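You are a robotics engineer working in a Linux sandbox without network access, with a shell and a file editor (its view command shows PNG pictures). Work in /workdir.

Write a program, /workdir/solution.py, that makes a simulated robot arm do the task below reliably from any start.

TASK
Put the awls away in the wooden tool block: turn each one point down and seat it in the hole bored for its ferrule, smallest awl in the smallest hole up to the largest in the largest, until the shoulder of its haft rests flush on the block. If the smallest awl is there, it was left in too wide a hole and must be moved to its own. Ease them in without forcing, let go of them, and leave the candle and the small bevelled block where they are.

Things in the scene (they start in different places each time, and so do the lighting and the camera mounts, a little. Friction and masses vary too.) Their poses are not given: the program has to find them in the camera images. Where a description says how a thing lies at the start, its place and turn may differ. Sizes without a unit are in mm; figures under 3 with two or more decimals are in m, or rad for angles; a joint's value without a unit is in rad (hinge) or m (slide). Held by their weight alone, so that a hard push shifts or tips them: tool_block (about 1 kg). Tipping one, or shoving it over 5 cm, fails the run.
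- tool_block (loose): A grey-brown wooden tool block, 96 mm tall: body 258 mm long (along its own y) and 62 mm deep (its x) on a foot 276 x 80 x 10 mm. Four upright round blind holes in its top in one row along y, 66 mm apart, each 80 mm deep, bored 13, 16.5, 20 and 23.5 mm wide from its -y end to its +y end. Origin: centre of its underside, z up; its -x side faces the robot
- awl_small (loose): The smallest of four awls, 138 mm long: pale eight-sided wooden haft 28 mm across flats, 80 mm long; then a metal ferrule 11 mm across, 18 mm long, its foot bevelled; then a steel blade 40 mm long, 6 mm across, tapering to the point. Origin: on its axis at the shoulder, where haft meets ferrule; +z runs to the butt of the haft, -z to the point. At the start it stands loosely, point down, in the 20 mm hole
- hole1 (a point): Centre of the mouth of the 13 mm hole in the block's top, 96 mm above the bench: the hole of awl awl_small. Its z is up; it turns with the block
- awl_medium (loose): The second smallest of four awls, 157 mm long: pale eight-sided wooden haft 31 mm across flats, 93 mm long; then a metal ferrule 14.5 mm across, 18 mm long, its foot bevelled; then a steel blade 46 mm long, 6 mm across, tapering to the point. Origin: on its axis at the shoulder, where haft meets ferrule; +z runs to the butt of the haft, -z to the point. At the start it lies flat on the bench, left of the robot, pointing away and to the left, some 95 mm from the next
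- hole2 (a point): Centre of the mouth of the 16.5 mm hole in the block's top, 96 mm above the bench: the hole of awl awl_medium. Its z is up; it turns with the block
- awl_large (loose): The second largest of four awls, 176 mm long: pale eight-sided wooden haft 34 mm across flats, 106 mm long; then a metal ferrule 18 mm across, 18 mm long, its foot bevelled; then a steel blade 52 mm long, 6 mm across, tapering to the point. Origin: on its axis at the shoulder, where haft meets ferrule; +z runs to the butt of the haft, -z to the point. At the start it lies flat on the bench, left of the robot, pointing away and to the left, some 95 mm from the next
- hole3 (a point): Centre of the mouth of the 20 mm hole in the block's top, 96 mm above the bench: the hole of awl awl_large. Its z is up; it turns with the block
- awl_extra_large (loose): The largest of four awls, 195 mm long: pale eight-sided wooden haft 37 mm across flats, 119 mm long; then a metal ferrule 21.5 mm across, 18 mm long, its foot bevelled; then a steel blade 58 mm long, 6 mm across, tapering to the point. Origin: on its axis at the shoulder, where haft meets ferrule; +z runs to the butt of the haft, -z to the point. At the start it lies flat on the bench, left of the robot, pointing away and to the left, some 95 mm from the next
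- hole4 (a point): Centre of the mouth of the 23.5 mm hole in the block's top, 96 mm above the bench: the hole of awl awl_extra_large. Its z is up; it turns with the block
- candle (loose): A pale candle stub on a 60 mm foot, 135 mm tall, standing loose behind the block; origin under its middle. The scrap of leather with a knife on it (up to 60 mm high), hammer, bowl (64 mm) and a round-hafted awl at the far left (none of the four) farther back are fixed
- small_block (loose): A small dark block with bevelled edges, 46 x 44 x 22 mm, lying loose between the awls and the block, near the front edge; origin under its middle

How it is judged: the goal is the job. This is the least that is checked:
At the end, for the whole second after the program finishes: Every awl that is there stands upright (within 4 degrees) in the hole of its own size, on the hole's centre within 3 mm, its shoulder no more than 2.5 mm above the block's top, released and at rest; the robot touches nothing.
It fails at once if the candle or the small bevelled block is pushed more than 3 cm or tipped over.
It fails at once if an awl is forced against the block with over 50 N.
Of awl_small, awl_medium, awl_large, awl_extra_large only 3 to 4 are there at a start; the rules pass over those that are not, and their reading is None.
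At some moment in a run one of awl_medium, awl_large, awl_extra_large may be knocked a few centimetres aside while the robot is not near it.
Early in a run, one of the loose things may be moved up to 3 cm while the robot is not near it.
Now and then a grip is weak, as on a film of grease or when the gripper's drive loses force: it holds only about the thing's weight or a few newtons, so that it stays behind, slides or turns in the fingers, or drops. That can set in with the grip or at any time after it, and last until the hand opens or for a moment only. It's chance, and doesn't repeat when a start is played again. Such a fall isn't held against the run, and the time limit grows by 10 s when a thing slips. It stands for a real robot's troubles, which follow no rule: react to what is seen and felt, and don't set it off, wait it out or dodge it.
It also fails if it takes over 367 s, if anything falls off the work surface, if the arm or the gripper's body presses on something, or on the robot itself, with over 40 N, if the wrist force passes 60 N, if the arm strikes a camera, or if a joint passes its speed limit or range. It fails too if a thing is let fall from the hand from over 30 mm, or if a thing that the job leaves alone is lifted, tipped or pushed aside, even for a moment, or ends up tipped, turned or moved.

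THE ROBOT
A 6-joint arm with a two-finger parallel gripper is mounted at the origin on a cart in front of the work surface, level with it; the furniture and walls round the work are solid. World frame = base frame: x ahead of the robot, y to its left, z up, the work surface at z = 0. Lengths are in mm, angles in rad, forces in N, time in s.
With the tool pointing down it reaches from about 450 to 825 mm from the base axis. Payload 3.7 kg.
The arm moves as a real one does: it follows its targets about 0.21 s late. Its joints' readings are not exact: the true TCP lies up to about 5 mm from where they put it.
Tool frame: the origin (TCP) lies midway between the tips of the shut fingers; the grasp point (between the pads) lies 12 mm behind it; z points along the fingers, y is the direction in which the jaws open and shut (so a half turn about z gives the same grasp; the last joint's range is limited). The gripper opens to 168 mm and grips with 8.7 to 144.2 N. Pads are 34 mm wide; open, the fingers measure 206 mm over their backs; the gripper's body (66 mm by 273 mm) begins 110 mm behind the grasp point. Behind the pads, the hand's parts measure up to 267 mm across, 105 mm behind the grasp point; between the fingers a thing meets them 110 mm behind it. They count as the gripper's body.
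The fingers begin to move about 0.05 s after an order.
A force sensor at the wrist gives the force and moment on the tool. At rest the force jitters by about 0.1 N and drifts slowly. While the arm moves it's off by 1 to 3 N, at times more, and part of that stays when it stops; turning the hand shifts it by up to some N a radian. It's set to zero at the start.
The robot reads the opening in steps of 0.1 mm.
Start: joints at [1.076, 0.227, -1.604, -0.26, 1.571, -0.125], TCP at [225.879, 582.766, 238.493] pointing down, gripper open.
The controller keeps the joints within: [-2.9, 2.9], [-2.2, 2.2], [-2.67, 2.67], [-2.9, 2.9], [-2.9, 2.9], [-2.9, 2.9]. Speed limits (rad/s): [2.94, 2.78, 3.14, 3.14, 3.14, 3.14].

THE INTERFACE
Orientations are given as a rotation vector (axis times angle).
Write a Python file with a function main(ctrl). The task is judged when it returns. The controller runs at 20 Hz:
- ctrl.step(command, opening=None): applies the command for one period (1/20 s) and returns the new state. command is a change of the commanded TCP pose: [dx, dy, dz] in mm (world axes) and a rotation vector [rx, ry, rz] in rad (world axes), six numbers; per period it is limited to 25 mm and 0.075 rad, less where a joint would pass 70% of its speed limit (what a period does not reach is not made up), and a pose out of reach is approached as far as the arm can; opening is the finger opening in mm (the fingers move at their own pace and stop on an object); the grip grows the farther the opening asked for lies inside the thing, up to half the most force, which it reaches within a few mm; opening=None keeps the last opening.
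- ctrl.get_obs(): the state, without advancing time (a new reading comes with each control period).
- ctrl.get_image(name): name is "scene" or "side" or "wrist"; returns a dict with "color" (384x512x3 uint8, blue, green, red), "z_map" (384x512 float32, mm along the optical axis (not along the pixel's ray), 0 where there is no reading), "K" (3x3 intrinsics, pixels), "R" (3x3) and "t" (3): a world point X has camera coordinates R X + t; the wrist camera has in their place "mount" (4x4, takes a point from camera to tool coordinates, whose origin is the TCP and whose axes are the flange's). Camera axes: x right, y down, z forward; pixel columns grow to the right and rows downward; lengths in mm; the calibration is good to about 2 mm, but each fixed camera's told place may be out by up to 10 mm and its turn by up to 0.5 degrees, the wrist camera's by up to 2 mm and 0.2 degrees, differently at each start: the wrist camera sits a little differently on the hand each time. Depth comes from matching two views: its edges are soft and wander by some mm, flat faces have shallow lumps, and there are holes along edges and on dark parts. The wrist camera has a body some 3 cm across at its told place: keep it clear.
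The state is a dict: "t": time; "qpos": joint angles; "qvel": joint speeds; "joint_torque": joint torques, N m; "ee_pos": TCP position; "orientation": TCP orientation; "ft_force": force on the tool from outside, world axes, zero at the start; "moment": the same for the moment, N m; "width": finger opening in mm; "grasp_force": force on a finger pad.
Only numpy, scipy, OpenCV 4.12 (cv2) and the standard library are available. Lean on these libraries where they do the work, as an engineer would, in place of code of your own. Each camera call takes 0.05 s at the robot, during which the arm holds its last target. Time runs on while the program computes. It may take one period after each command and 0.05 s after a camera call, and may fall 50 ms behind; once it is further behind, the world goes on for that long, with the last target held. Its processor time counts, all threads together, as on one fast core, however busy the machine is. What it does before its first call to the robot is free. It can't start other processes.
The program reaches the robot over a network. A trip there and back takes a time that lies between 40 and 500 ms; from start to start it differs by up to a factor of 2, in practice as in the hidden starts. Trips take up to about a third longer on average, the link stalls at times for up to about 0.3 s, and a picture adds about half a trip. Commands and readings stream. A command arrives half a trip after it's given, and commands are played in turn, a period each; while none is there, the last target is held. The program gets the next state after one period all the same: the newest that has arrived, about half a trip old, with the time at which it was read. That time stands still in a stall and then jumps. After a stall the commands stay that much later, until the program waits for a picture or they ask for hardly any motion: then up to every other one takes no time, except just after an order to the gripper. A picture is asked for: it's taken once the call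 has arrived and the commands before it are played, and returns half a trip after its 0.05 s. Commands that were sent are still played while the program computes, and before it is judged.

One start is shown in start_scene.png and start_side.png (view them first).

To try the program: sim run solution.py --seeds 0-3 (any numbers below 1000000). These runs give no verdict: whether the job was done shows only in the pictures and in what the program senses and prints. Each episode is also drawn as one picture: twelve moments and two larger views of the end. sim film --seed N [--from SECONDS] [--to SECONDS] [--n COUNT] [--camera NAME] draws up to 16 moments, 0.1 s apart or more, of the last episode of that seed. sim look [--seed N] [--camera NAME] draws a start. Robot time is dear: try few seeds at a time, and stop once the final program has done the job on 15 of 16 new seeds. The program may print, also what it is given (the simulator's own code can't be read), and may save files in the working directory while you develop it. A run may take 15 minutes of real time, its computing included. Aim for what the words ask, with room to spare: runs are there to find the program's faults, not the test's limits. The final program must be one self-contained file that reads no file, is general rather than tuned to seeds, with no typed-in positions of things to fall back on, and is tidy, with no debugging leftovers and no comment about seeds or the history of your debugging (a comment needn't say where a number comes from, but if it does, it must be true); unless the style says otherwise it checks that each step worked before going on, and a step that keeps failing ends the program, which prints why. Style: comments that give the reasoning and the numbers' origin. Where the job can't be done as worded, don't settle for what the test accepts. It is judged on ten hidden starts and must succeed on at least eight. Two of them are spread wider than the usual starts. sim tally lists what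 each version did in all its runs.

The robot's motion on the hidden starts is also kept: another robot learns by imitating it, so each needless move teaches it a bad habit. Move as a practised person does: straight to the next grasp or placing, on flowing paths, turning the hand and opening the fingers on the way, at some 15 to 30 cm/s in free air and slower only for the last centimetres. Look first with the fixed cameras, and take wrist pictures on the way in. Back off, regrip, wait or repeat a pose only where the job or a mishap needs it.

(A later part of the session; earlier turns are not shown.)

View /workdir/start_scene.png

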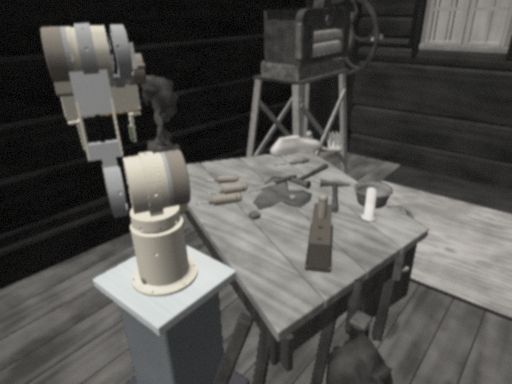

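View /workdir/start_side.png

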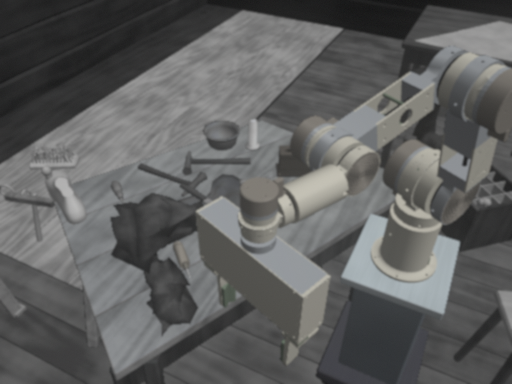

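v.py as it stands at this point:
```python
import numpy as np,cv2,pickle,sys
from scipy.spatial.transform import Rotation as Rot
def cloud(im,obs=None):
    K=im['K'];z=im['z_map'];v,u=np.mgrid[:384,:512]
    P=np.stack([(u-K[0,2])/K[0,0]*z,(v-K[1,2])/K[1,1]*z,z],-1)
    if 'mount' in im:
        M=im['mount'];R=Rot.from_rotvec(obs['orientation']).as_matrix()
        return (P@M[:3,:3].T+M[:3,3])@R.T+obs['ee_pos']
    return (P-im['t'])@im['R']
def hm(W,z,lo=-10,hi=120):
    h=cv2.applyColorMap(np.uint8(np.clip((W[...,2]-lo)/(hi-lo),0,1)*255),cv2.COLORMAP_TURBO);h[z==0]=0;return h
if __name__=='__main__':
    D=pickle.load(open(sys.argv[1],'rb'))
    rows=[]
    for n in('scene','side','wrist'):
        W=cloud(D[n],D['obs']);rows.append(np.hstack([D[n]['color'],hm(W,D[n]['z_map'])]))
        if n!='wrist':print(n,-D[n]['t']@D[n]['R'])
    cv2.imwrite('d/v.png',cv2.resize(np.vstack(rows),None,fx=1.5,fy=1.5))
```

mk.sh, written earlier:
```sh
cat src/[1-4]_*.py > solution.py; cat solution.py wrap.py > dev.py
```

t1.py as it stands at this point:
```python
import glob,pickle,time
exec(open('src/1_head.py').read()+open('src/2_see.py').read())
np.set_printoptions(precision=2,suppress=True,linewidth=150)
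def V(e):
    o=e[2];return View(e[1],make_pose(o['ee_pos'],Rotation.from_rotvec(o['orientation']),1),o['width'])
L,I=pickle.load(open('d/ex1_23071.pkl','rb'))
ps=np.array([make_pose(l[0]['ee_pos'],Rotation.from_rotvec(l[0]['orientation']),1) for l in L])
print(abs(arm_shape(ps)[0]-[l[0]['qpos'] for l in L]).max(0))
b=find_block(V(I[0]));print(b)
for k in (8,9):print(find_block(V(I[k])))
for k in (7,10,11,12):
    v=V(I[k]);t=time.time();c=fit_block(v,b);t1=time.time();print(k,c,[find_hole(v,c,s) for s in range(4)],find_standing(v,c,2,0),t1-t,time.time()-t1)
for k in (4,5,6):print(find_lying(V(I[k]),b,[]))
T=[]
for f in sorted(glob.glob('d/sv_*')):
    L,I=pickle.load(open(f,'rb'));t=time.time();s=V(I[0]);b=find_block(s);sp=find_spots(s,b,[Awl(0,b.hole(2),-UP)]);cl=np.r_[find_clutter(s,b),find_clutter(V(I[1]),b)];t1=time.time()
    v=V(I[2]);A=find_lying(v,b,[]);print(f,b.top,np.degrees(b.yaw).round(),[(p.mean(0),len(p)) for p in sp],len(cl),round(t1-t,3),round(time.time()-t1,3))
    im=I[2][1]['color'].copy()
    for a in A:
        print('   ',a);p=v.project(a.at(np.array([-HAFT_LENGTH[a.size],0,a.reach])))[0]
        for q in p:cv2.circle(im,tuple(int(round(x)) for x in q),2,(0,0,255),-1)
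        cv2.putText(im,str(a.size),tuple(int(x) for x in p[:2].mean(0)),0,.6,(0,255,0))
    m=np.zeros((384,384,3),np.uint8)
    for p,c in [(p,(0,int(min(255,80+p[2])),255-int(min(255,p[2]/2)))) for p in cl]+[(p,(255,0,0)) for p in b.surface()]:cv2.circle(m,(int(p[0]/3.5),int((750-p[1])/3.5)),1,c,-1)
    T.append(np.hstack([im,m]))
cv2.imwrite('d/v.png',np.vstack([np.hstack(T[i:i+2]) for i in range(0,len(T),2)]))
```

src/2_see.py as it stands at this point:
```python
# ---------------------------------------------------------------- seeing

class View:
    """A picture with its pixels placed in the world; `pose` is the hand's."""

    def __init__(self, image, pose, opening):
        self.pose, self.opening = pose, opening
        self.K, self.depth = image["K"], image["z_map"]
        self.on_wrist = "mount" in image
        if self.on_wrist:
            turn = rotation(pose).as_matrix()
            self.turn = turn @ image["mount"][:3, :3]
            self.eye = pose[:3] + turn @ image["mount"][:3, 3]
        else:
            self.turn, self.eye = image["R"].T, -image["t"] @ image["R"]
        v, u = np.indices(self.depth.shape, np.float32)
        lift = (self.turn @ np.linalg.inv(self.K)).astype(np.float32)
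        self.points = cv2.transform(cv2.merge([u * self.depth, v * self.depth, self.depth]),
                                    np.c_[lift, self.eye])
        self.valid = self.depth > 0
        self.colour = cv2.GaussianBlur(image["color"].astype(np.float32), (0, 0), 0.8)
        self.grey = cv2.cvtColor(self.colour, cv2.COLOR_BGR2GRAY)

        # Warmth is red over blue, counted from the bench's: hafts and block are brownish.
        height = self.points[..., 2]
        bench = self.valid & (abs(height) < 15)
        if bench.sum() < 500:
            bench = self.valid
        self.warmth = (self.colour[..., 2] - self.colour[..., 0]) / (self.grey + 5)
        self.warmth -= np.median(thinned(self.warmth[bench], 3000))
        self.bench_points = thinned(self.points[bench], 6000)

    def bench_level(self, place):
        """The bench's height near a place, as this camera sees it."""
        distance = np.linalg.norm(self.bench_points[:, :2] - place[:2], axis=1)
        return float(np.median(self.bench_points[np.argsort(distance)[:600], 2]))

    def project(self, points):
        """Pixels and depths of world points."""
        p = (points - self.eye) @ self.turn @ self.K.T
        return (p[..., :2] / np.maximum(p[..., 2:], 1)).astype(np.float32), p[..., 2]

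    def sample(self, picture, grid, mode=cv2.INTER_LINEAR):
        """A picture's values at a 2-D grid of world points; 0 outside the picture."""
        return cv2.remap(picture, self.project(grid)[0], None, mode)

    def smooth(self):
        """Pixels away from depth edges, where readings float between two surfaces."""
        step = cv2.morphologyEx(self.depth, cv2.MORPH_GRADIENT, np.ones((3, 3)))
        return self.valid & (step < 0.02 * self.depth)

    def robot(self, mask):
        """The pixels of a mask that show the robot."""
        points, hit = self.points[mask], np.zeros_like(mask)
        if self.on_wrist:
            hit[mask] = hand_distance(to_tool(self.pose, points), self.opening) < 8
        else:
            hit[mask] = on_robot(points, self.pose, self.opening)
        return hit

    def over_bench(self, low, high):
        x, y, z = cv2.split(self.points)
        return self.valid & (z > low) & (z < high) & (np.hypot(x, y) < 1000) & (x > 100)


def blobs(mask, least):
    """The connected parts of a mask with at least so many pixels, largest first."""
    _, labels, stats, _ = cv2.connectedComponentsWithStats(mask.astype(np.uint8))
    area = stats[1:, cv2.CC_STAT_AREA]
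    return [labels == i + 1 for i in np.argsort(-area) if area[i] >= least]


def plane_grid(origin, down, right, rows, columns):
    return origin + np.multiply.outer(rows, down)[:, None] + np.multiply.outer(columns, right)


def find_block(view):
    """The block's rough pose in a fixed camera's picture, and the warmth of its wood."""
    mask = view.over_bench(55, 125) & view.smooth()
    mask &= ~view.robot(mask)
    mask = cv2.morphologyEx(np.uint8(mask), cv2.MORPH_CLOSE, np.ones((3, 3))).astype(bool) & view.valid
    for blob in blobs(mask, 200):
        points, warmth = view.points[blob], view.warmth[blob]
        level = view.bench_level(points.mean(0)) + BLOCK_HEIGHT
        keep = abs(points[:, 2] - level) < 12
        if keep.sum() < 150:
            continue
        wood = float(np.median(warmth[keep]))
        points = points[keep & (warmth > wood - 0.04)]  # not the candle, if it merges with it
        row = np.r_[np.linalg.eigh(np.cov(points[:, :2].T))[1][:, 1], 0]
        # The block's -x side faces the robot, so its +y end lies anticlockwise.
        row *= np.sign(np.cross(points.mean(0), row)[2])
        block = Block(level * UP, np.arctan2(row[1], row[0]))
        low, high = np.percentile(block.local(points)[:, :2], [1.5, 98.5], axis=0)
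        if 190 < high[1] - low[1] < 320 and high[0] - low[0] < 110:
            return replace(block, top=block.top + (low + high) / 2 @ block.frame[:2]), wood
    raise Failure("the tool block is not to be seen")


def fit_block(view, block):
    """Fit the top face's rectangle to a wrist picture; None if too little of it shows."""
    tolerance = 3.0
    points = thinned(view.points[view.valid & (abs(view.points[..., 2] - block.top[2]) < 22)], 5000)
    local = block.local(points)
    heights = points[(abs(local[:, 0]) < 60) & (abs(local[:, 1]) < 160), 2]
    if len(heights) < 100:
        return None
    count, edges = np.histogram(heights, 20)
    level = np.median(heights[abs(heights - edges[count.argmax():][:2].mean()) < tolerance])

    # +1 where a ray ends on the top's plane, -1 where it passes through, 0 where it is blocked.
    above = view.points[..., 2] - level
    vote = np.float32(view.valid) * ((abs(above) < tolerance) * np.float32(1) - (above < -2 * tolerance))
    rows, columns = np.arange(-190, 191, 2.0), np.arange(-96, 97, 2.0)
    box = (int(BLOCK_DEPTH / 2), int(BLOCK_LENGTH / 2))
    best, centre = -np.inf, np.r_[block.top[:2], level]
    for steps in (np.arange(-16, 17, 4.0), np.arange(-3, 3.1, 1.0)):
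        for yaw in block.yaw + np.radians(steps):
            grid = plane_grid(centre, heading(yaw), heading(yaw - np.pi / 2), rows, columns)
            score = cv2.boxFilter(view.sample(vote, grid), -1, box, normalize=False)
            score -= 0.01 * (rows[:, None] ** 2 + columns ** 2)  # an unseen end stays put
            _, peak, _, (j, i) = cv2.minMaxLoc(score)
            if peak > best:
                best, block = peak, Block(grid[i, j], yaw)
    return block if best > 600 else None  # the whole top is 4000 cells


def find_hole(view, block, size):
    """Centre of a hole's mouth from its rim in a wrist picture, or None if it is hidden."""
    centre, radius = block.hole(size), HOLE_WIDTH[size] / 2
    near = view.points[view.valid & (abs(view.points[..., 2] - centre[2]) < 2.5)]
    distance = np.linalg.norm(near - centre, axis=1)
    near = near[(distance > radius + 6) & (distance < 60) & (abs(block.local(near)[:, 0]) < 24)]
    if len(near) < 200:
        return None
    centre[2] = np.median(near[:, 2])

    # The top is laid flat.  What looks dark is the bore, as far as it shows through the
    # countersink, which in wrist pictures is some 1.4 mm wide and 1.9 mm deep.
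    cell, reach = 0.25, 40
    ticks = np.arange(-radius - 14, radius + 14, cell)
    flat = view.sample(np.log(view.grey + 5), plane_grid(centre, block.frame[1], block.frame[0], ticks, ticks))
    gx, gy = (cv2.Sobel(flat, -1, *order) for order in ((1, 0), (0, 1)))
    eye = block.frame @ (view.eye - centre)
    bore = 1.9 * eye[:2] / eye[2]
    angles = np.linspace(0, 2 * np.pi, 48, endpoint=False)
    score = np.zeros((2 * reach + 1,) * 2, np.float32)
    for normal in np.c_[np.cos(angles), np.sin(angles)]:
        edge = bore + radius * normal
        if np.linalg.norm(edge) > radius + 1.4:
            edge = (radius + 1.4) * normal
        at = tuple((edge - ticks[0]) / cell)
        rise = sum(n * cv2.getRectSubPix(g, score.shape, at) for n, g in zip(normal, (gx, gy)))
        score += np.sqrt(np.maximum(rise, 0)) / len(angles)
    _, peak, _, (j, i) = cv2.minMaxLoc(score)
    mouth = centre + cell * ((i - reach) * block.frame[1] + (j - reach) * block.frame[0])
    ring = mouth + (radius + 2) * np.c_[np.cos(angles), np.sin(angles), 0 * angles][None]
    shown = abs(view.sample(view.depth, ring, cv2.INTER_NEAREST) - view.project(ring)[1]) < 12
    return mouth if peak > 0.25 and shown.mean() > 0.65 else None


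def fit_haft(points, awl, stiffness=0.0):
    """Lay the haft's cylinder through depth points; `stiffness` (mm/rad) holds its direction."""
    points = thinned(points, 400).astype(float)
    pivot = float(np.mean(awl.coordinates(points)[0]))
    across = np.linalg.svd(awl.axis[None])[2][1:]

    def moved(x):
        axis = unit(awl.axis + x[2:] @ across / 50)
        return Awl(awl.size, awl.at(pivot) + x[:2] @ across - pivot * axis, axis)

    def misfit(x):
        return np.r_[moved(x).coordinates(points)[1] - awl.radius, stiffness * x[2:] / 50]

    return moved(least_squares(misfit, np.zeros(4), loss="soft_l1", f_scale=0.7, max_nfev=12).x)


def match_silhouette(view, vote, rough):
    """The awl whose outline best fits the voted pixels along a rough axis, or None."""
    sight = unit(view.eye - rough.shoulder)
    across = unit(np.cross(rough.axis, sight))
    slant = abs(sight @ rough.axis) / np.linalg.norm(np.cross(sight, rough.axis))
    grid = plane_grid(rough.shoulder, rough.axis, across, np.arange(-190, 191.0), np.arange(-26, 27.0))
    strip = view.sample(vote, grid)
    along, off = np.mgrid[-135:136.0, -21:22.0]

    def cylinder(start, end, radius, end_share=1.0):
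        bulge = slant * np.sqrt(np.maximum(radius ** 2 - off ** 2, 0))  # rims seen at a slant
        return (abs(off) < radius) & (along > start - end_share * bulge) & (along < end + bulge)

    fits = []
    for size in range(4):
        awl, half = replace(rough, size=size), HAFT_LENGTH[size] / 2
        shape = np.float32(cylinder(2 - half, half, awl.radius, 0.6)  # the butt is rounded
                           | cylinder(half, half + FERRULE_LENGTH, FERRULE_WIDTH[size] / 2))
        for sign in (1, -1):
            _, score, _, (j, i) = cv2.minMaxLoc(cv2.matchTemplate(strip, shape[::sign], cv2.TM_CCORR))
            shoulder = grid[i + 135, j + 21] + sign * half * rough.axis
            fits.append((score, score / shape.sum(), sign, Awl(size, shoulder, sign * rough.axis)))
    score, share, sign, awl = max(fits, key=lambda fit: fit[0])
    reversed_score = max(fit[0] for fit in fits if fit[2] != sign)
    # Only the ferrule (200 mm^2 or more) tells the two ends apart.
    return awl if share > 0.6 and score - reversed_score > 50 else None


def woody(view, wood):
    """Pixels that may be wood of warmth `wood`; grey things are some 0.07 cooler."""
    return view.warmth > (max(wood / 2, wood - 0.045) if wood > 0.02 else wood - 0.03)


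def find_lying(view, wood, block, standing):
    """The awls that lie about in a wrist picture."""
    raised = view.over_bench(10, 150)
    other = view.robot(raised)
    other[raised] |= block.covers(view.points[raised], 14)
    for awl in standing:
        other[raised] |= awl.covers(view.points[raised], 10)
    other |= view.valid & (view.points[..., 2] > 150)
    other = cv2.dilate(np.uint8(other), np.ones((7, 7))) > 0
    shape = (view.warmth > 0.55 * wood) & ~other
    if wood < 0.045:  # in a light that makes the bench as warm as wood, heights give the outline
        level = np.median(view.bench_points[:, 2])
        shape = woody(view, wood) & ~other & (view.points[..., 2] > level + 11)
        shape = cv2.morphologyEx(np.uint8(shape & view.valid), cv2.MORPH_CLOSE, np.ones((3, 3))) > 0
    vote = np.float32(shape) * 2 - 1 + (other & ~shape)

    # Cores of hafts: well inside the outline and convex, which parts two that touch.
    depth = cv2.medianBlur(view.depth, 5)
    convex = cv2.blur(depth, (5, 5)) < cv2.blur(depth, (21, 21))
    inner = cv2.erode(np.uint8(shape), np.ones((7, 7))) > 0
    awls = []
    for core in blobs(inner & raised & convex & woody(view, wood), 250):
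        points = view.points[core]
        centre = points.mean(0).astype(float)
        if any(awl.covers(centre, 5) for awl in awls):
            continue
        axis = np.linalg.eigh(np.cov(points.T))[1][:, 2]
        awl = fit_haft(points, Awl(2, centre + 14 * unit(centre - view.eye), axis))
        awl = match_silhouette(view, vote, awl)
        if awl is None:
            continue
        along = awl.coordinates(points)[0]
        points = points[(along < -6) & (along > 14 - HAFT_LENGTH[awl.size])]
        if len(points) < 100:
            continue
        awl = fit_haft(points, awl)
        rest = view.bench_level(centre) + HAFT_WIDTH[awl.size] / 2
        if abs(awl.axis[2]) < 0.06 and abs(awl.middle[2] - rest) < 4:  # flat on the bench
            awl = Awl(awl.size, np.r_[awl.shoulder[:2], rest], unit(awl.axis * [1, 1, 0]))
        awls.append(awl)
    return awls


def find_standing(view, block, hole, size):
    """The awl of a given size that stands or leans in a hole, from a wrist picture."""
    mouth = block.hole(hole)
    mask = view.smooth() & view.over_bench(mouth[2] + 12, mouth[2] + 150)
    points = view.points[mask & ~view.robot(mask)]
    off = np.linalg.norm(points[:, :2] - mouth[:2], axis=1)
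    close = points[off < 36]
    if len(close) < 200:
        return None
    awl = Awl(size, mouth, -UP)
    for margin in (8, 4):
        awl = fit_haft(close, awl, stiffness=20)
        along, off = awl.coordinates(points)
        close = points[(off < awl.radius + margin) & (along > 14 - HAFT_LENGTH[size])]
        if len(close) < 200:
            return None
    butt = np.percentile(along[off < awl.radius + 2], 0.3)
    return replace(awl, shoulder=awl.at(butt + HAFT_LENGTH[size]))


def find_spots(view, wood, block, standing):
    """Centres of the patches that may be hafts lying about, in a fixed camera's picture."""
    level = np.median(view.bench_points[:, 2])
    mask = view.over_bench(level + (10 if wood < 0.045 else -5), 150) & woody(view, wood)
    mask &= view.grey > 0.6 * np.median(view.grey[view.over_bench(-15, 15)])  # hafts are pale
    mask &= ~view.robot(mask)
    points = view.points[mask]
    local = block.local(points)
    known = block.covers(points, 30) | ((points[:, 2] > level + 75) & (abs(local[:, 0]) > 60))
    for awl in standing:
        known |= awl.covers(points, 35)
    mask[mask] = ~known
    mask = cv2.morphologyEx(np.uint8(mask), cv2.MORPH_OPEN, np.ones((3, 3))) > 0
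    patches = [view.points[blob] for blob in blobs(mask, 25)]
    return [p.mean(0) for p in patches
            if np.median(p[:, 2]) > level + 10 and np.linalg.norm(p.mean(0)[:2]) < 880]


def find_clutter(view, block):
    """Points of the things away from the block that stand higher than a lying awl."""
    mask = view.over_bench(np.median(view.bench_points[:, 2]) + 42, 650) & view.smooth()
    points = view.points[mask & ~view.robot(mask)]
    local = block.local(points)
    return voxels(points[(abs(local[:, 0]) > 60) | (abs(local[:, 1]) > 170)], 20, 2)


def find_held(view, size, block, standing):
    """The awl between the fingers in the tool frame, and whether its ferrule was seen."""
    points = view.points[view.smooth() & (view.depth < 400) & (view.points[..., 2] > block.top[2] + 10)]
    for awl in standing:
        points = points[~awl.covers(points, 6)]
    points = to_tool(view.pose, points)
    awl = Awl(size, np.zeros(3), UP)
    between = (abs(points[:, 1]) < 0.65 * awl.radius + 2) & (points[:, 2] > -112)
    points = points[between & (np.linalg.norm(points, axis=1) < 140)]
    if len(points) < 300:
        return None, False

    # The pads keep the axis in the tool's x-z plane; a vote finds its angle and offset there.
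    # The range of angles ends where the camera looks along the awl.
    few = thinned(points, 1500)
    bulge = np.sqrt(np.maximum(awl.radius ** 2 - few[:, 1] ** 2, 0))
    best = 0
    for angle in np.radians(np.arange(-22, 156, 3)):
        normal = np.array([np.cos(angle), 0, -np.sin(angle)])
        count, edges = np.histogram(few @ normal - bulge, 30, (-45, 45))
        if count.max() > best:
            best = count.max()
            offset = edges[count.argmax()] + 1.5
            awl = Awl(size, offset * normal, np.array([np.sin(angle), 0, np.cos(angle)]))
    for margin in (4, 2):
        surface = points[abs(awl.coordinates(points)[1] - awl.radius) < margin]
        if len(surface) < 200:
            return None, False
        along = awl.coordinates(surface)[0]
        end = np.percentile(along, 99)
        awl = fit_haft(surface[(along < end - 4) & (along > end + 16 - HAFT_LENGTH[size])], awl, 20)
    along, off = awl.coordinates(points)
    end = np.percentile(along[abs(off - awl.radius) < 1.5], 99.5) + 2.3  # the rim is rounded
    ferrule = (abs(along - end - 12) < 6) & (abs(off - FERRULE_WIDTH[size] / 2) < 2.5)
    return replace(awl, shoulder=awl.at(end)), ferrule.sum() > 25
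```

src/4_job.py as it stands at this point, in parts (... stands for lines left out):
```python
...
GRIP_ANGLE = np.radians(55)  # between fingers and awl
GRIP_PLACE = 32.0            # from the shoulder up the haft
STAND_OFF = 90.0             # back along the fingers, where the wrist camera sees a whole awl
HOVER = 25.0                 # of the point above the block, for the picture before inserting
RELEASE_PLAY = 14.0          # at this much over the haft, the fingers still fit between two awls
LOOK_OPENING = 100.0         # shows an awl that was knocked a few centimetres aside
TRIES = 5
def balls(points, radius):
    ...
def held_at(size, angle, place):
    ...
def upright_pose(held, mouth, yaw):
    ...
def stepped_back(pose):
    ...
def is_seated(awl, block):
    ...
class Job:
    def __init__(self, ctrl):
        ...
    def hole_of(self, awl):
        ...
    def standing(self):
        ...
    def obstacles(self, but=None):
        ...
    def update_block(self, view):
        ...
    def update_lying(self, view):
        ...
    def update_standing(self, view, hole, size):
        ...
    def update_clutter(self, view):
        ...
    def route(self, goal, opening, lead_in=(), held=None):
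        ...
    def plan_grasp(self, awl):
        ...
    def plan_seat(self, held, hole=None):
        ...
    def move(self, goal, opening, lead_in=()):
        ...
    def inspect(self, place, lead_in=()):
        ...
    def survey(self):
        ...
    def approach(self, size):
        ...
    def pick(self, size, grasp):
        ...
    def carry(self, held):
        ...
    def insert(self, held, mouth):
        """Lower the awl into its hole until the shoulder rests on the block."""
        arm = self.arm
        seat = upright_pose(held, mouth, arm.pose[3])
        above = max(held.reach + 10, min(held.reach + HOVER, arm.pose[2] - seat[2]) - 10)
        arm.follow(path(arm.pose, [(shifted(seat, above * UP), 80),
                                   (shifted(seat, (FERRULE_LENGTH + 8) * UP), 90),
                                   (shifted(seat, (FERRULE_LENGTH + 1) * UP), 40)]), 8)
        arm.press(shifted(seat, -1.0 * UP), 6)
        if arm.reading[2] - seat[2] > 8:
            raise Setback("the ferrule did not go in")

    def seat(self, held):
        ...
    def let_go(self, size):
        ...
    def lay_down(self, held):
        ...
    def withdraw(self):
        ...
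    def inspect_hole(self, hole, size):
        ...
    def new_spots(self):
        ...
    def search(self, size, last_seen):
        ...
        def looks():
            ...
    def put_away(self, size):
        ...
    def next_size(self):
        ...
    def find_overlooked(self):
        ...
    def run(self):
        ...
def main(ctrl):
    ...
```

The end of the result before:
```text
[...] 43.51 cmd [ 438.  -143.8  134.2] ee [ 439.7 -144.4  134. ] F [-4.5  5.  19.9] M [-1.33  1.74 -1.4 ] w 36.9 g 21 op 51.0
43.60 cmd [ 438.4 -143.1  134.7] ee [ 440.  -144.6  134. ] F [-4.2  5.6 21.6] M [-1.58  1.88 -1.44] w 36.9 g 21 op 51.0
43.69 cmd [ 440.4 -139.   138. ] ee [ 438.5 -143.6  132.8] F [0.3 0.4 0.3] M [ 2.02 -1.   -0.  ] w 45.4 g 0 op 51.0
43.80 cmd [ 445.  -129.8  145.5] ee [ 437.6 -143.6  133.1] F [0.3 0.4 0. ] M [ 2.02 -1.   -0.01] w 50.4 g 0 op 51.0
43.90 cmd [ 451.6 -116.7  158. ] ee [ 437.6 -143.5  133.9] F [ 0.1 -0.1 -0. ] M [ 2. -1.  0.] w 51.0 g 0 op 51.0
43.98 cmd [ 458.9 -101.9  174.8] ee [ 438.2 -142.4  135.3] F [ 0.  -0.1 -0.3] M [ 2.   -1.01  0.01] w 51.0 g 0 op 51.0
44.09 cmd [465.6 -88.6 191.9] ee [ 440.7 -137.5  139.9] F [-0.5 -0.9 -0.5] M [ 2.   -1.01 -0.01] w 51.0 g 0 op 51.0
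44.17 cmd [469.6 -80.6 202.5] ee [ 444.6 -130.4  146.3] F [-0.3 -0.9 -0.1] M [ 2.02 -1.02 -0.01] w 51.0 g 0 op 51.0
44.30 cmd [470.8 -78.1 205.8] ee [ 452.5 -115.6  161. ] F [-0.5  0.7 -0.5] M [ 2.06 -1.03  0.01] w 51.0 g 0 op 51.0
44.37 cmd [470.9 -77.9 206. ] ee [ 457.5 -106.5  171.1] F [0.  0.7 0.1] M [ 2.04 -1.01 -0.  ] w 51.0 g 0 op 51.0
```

```bash
cd /workdir; cat > strips.py <<'E'
exec(open('/workdir/lib.py').read())
T=[]
for n in sys.argv[1:]:
  L,I,_=load(n)
  for e in I:
    o=e[2]
    if e[0]!='wrist' or o['grasp_force']<3:continue
    size=int(np.argmin(abs(np.array(HAFT_WIDTH)-o['width']+.3)));v=V(e);h,w=find_held(v,size,Block(np.array([0,0,100.]),0),[])
    print(n,o['t'],h,w,h and h.shoulder@h.axis)
    if h is None:continue
    a=h.in_world(v.pose);ac=unit(np.cross(a.axis,v.eye-a.shoulder));g=plane_grid(a.shoulder,a.axis,ac,np.arange(-30,85,1/4),np.arange(-22,22,1/4))
    s=cv2.convertScaleAbs(v.sample(e[1]['color'],g),alpha=1.5);s[::6,88]=(0,0,255)
    for t in(0,18,h.reach):s[int(120+4*t),::4]=(0,0,255)
    d=v.sample(v.depth,g)-v.project(g)[1];T.append(np.vstack([s,cv2.applyColorMap(np.uint8(np.clip(d*5+128,0,255)),cv2.COLORMAP_TURBO)[:240]]))
while len(T)>11 and len(T)%11:T.append(T[0]*0)
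cv2.imwrite('d/v.png',np.vstack([np.hstack(T[i:i+11]) for i in range(0,len(T),11)]))
E
python3 strips.py 294650 299966
```

View /workdir/d/v.png

```text
294650 10.5833 Awl(size=0, shoulder=array([24.95,  2.22, 18.3 ]), axis=array([0.82, 0.02, 0.57])) True 30.96856548523101
294650 25.525 Awl(size=2, shoulder=array([27.02,  1.5 , 15.59]), axis=array([ 0.82, -0.  ,  0.58])) True 31.06986544890603
294650 41.0083 Awl(size=3, shoulder=array([27.43,  1.84, 14.99]), axis=array([0.82, 0.  , 0.58])) True 31.058578531020792
299966 10.0167 Awl(size=0, shoulder=array([23.81, -0.17, 18.84]), axis=array([0.82, 0.  , 0.57])) True 30.306808873399042
299966 23.85 Awl(size=2, shoulder=array([26.62,  0.15, 15.57]), axis=array([0.82, 0.02, 0.57])) True 30.733947326049858
299966 39.2 Awl(size=3, shoulder=array([27.69,  0.16, 14.64]), axis=array([0.82, 0.01, 0.58])) True 31.069386363511278
```

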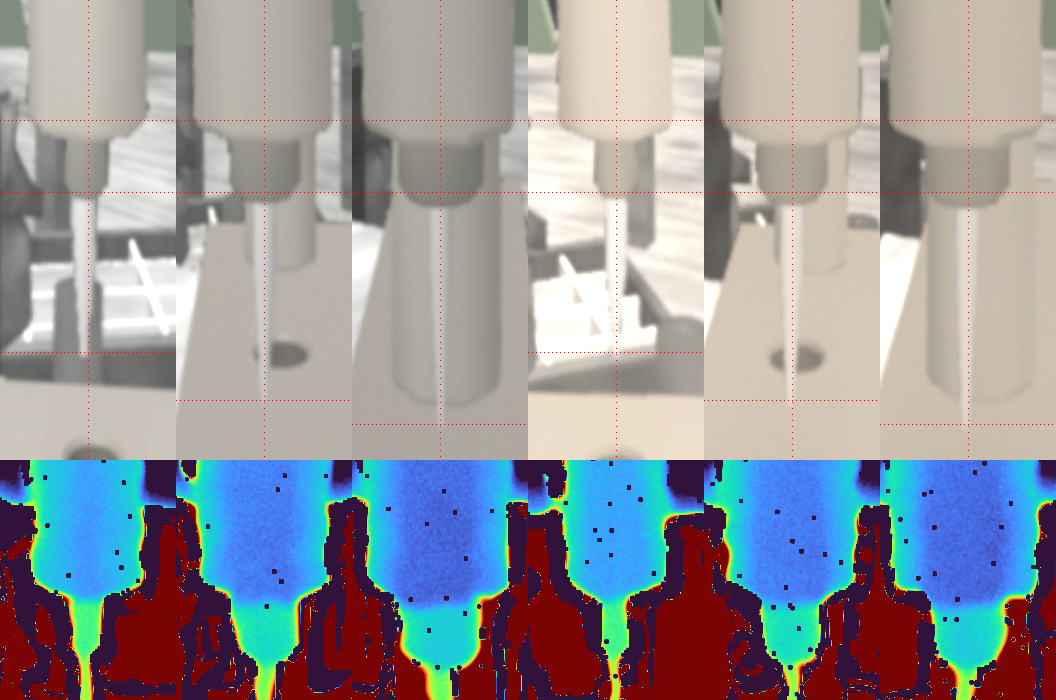

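```bash
cd /workdir; python3 - <<'E'
s=open('src/2_see.py').read()
s=s.replace("99.5) + 2.3","99.5) + 3.0")
open('src/2_see.py','w').write(s)
s=open('src/4_job.py').read()
s=s.replace('''        arm.press(shifted(seat, -1.0 * UP), 6)
        if arm.reading[2] - seat[2] > 8:''','''        arm.press(seat, 5)
        # A ferrule on the rim stops 14 mm short or more; less means that the awl has slid down.
        if arm.reading[2] - seat[2] > 12:''')
open('src/4_job.py','w').write(s)
E
sh mk.sh; for s in 4 7 33 25; do sim run dev.py --seeds $s; done 2>&1 | sed 's/array//g;s/np.float64//g'
```

```text
seed 4: ran (86.68 s, 0.93 s of it while the program computed)
  peaks (forces smoothed over 0.04 s; joint_speed as a share of its limit): {'wrist_N': 20.59, 'joint_speed': 0.54}
  printed:
      3.6 inspect (([545.15, 312.56,  20.81], dtype=float32), {2, 3})
         check [106.99  79.4   -1.32] [ 0.01 -0.   -1.  ]
      6.8 approach (0, (0.0, ([ 512.3 , -281.28,  128.36,    0.64,   -0.95,    0.  ]), 50.0))
      8.6 pick (([26.  ,  0.  , 19.17]), ([0.82, 0.  , 0.57]), 28.0)
      14.9 insert (([21.8 ,  1.59, 21.1 ]), ([0.83, 0.  , 0.56]), ([ 407.94, -363.47,   98.11]), 'left', (1.2), ([-0.01,  0.01,  0.26]), 14)
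         check [-5.39 -2.   -0.17] [-0.    0.02 -1.  ]
    small awl seated at 16.4 s
      20.1 approach (2, ((14.109501712799073), ([586.3 , 347.  ,  12.57,   2.2 ,   0.28,   0.  ]), 46.0))
    large awl: the fingers do not get down beside it
      26.4 approach (2, ((13.05626904296875), ([615.78, 306.99,  19.88,   2.21,   0.79,   0.  ]), 56.0))
    large awl: the fingers do not get down beside it
      35.2 approach (2, ((12.07872235107422), ([615.24, 308.22,  20.19,   2.2 ,   0.79,   0.  ]), 56.0))
    large awl: the fingers do not get down beside it
      44.0 approach (2, ((10.207712524414063), ([615.32, 307.64,  20.31,   2.2 ,   0.79,   0.  ]), 56.0))
    large awl: the fingers do not get down beside it
      53.0 approach (2, ((7.804933898925782), ([615.  , 307.78,  20.39,   2.2 ,   0.79,   0.  ]), 56.0))
      60.5 pick (([51.07, -0.  , 50.26]), ([0.71, 0.  , 0.71]), 33.6)
      68.5 insert (([45.67,  1.17, 52.99]), ([0.67, 0.  , 0.75]), ([ 512.41, -282.28,   97.92]), 'left', (1.4), ([0.35, 0.24, 0.28]), 20)
         check [-2.21 -2.4   0.19] [ 0.02 -0.01 -1.  ]
    large awl seated at 70.0 s
      73.5 approach (3, (0.0, ([493.99, 333.64,  17.19,   2.73,   0.61,   0.  ]), 59.0))
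      75.1 pick (([28.75, -0.  , 15.41]), ([ 0.82, -0.  ,  0.57]), 36.6)
      83.3 insert (([27.97,  1.68, 15.16]), ([0.82, 0.01, 0.58]), ([ 565.04, -242.04,   97.49]), 'left', (1.2), ([-0.11, -0.21,  0.1 ]), 22)
         check [-3.42 -6.47 -0.96] [ 0.01 -0.   -1.  ]
    extra large awl seated at 84.7 s
      85.2 new_spots []
    done: every awl found is seated
    d/run_299144.pkl
seed 4 drawn, picture: /workdir/pics/film_18_4.png
1 run
seed 7: ran (58.03 s, 0.36 s of it while the program computed)
  peaks (forces smoothed over 0.04 s; joint_speed as a share of its limit): {'wrist_N': 6.65, 'joint_speed': 0.56}
  printed:
      3.6 inspect (([509.7 , 190.55,  18.03], dtype=float32), {1, 2})
    small awl: it is not where it was
      8.1 inspect_hole (0, 0)
      8.6 new_spots []
      10.8 inspect (([ 535.01, -363.5 ,  134.16]), set())
      14.8 inspect_hole (1, 0)
         check [113.31  70.98   1.01] [ 0.02 -0.01 -1.  ]
      16.6 inspect_hole (2, 0)
         check [112.83  72.14  -0.05] [ 0.01 -0.02 -1.  ]
      18.1 approach (0, (0.0, ([ 570.43, -352.76,  130.64,    1.09,   -0.97,    0.  ]), 50.0))
      19.8 pick (([26.5 ,  0.  , 19.72]), ([0.82, 0.  , 0.57]), 28.0)
      25.9 insert (([26.52,  0.94, 18.96]), ([0.83, 0.01, 0.56]), ([ 457.59, -425.56,   98.59]), 'left', (1.1), ([ 0.03, -0.04, -0.14]), 46)
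         check [-4.74 -5.39 -0.11] [-0.01 -0.02 -1.  ]
    small awl seated at 27.3 s
      31.1 approach (1, (0.0, ([572.4 , 236.35,  16.96,   2.  ,   0.61,   0.  ]), 53.0))
      32.8 pick (([26.61, -0.  , 17.9 ]), ([ 0.82, -0.  ,  0.57]), 30.5)
      40.8 insert (([25.99,  0.86, 17.1 ]), ([0.82, 0.01, 0.57]), ([ 514.75, -390.14,   98.39]), 'left', (1.4), ([0.09, 0.76, 4.03]), 20)
         check [-3.76 -4.66 -1.88] [-0.01 -0.   -1.  ]
    medium awl seated at 42.3 s
      45.5 approach (2, (0.0, ([452.48, 172.99,  16.66,   2.54,   0.61,   0.  ]), 56.0))
      47.2 pick (([27.83, -0.  , 16.63]), ([ 0.82, -0.  ,  0.57]), 33.6)
      54.7 insert (([27.27,  0.95, 16.81]), ([0.82, 0.  , 0.58]), ([ 570.45, -354.73,   98.75]), 'left', (1.2), ([-0.19, -0.12, -0.15]), 21)
         check [-2.67 -4.8  -0.79] [-0.  0. -1.]
    large awl seated at 56.1 s
      56.6 new_spots []
    done: every awl found is seated
    d/run_303337.pkl
seed 7 drawn, picture: /workdir/pics/film_19_7.png
1 run
seed 33: ran (1.87 s)
  peaks (forces smoothed over 0.04 s; joint_speed as a share of its limit): {'wrist_N': 0.05, 'joint_speed': 0.0}
  printed:
    stopped: the tool block is not to be seen
    d/run_299660.pkl
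1 run
seed 25: ran (1.86 s)
  peaks (forces smoothed over 0.04 s; joint_speed as a share of its limit): {'wrist_N': 0.05, 'joint_speed': 0.0}
  printed:
    stopped: the tool block is not to be seen
    d/run_302211.pkl
1 run
```

```bash
cd /workdir; python3 - <<'E'
exec(open('/workdir/lib.py').read())
T=[]
for n in (299660,302211,303337):
    L,I,_=load(n);v=V(I[0]);m=v.over_bench(55,125)&v.smooth()
    from v import hm
    z=lambda x:cv2.resize(x[170:300,270:400],(384,384),interpolation=cv2.INTER_NEAREST)
    h=hm(v.points,v.depth,40,140);h2=h.copy();h2[~m]=0
    t=np.zeros((384,384,3),np.uint8)
    for p,c in zip(v.points[v.over_bench(70,200)],h[v.over_bench(70,200)]):cv2.circle(t,(int((p[0]-300)*.8),int((-100-p[1])*.8)),1,c.tolist(),-1)
    T.append(np.hstack([z(I[0][1]['color']),z(h),z(h2),t]))
L,I,_=load(303337);a=I[3][1]['color'];print(Job(Fake(I)).block)
L,I,_=load(299144);T.append(np.hstack([a,I[2][1]['color'],I[6][1]['color']]))
cv2.imwrite('d/v.png',np.vstack(T))
E
```

View /workdir/d/v.png

```text
Block(top=array([ 508.13, -382.64,   94.16]), yaw=np.float64(0.6186090137975808))
```

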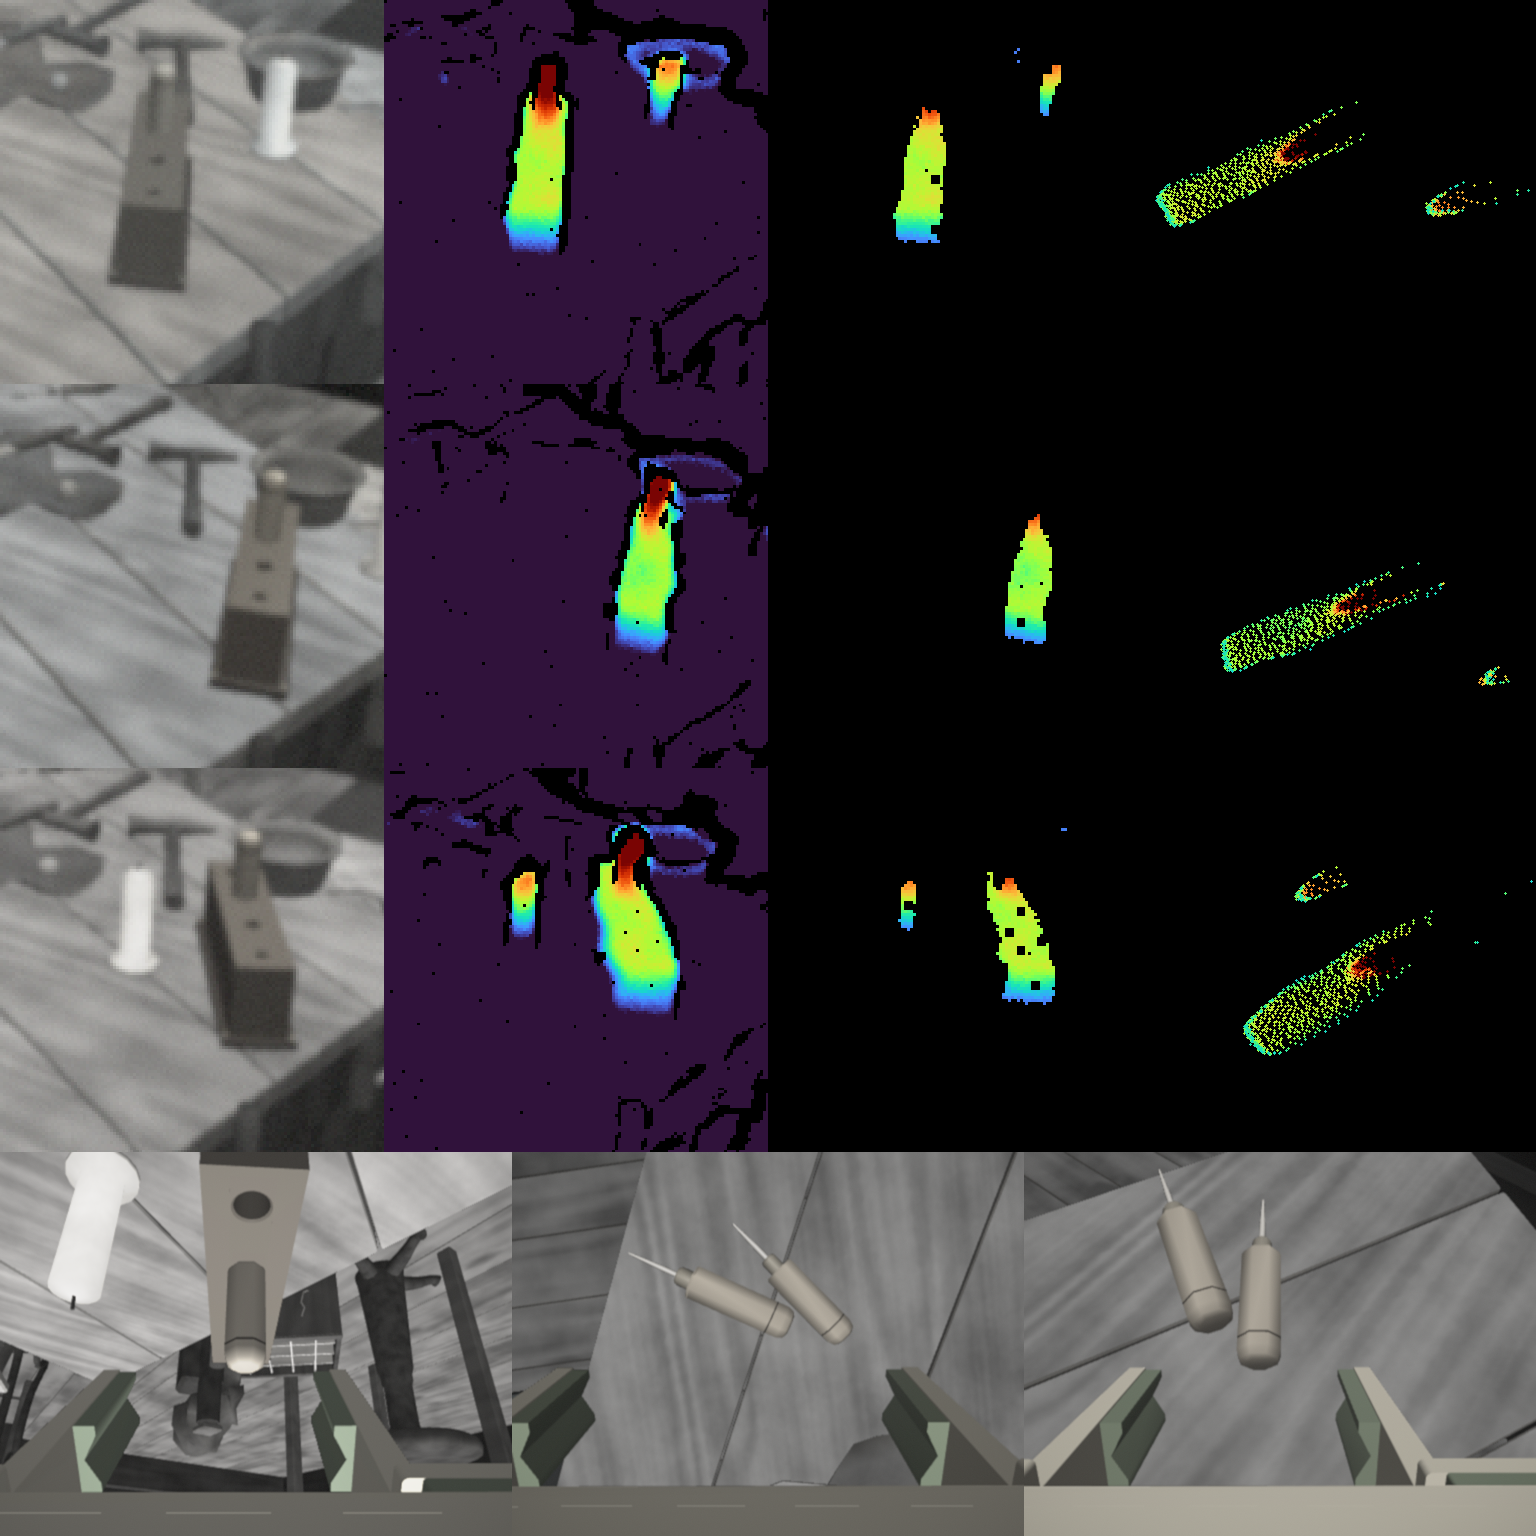

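```bash
cd /workdir; python3 - <<'E'
exec(open('/workdir/lib.py').read())
L,I,_=load(303337);j=Job(Fake(I));v=V(I[3]);b=fit_block(v,j.block);print(b,j.update_block(v),j.block,find_standing(v,j.block,2,0))
L,I,_=load(299144);j=Job(Fake(I));j.update_lying(V(I[2]));print(j.loose)
for k in(2,3):print(j.plan_grasp(j.loose[k]))
j.update_lying(V(I[6]));print(j.loose)
for k in(2,3):print(j.plan_grasp(j.loose[k]))
print(j.clutter[np.linalg.norm(j.clutter[:,:3]-j.loose[2].middle,axis=1)<150])
trace(L,21,24.5,3)
E
```

```text
Block(top=array([ 659.71, -296.99,  100.16]), yaw=np.float64(0.5487958437178077)) {1: array([ 627.63, -322.17,  100.19])} Block(top=array([ 655.79, -304.96,  100.19]), yaw=np.float64(0.5487958437178077)) None
{0: Awl(size=0, shoulder=array([ 481.36, -287.71,   94.37]), axis=array([-0., -0., -1.])), 3: Awl(size=3, shoulder=array([486.39, 350.21,  22.51]), axis=array([-0.83,  0.55,  0.  ])), 2: Awl(size=2, shoulder=array([581.71, 346.75,  21.06]), axis=array([-0.6,  0.8,  0. ]))}
(np.float64(0.12812077331543037), array([624.79, 289.06,  20.08,   2.21,   0.79,   0.  ]), 56.0)
(0.0, array([513.09, 332.57,  17.76,   2.56,   0.61,   0.  ]), 59.0)
{0: Awl(size=0, shoulder=array([ 481.36, -287.71,   94.37]), axis=array([-0., -0., -1.])), 3: Awl(size=3, shoulder=array([485.57, 351.13,  22.44]), axis=array([-0.84,  0.55,  0.  ])), 2: Awl(size=2, shoulder=array([572.27, 366.48,  20.89]), axis=array([-0.58,  0.81,  0.  ]))}
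(np.float64(14.109501712799073), array([586.3 , 347.  ,  12.57,   2.2 ,   0.28,   0.  ]), 46.0)
(0.0, array([505.65, 337.99,  17.69,   2.56,   0.61,   0.  ]), 59.0)
[]
21.10 cmd [594.9 335.   61.2] ee [630.3 287.4  77. ] F [ 0.3 -0.9  0. ] M [-1.19 -0.89  0.01] w 46.0 g 0 op 46.0
21.24 cmd [593.6 336.8  56.3] ee [614.4 310.   74. ] F [-0.9  1.   1.1] M [-0.8  -0.61 -0.01] w 46.0 g 0 op 46.0
21.37 cmd [593.6 336.9  55.8] ee [602.7 326.9  69.9] F [-0.5  2.3  1.5] M [-0.52 -0.41 -0.01] w 46.0 g 0 op 46.0
21.56 cmd [593.6 336.9  55.8] ee [594.4 337.3  61.1] F [-0.8  1.1  0. ] M [-0.54 -0.4  -0.01] w 46.0 g 0 op 46.0
21.71 cmd [593.4 337.2  54.9] ee [594.4 336.7  57.6] F [ 0.6 -0.5 -0.1] M [-0.66 -0.48  0.  ] w 46.0 g 0 op 46.0
21.86 cmd [593.1 337.5  53.3] ee [594.6 336.3  56.7] F [ 0.5 -0.2 -0.1] M [-0.64 -0.47 -0.  ] w 46.0 g 0 op 46.0
22.01 cmd [593.1 337.6  53. ] ee [594.4 336.9  56.5] F [ 0.8 -0.1  0.4] M [-0.64 -0.47  0.  ] w 46.0 g 0 op 46.0
22.16 cmd [592.9 337.9  51.7] ee [593.7 337.5  54.8] F [ 0.8 -0.2 -0.2] M [-0.62 -0.46 -0.  ] w 46.0 g 0 op 46.0
22.30 cmd [592.6 338.3  50.1] ee [593.3 337.8  53.6] F [ 0.8 -0.2 -0.3] M [-0.62 -0.47 -0.01] w 46.0 g 0 op 46.0
22.46 cmd [592.5 338.4  49.5] ee [593.4 338.1  53.2] F [0.7 0.1 0.2] M [-0.63 -0.47  0.  ] w 46.0 g 0 op 46.0
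22.62 cmd [592.3 338.7  48.2] ee [592.9 338.5  51.4] F [ 0.7 -0.  -0.1] M [-0.64 -0.46 -0.01] w 46.0 g 0 op 46.0
22.75 cmd [592.  339.1  46.7] ee [592.6 338.7  50.3] F [ 0.4 -0.2 -0.1] M [-0.63 -0.47 -0.  ] w 46.0 g 0 op 46.0
22.91 cmd [591.9 339.2  45.9] ee [592.7 338.9  49.6] F [ 0.9 -0.4  0.1] M [-0.64 -0.48 -0.01] w 46.0 g 0 op 46.0
23.07 cmd [591.7 339.5  44.8] ee [592.4 339.2  48. ] F [ 0.6 -0.4 -0.3] M [-0.64 -0.46 -0.01] w 46.0 g 0 op 46.0
23.22 cmd [591.4 339.9  43.1] ee [592.1 339.5  46.8] F [ 0.7 -0.1  0. ] M [-0.64 -0.47 -0.  ] w 46.0 g 0 op 46.0
23.33 cmd [591.3 340.1  42.4] ee [592.1 339.6  46.2] F [ 0.7 -0.3  0.1] M [-0.63 -0.46 -0.  ] w 46.0 g 0 op 46.0
23.46 cmd [591.1 340.3  41.4] ee [592.  339.9  45.2] F [ 0.6 -0.5  0.2] M [-0.64 -0.46 -0.  ] w 46.0 g 0 op 46.0
23.62 cmd [591.  340.5  40.4] ee [592.2 340.3  44.2] F [ 1.2 -0.7  5.7] M [-0.58 -0.23  0.01] w 46.0 g 3 op 46.0
23.81 cmd [590.9 340.6  40. ] ee [592.5 340.8  43.9] F [ 1.4 -0.8  9.1] M [-0.47 -0.06 -0.01] w 46.0 g 5 op 46.0
23.96 cmd [590.8 340.7  39.7] ee [592.9 341.3  43.5] F [ 1.9 -0.6 12.8] M [-0.29  0.06 -0.04] w 46.0 g 6 op 46.0
24.12 cmd [591.5 339.8  43.4] ee [593.2 341.8  43.3] F [ 2.3 -0.2 15.2] M [-0.18  0.09 -0.06] w 46.0 g 8 op 51.0
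24.27 cmd [591.6 339.6  44.2] ee [593.3 341.9  43.3] F [ 4.3 -1.2 16.2] M [-0.44 -0.38 -0.05] w 46.6 g 8 op 51.0
24.41 cmd [593.1 337.6  53. ] ee [592.4 341.6  43.7] F [ 3.4 -0.8 10.3] M [-0.52 -0.49 -0.03] w 50.8 g 5 op 51.0
```

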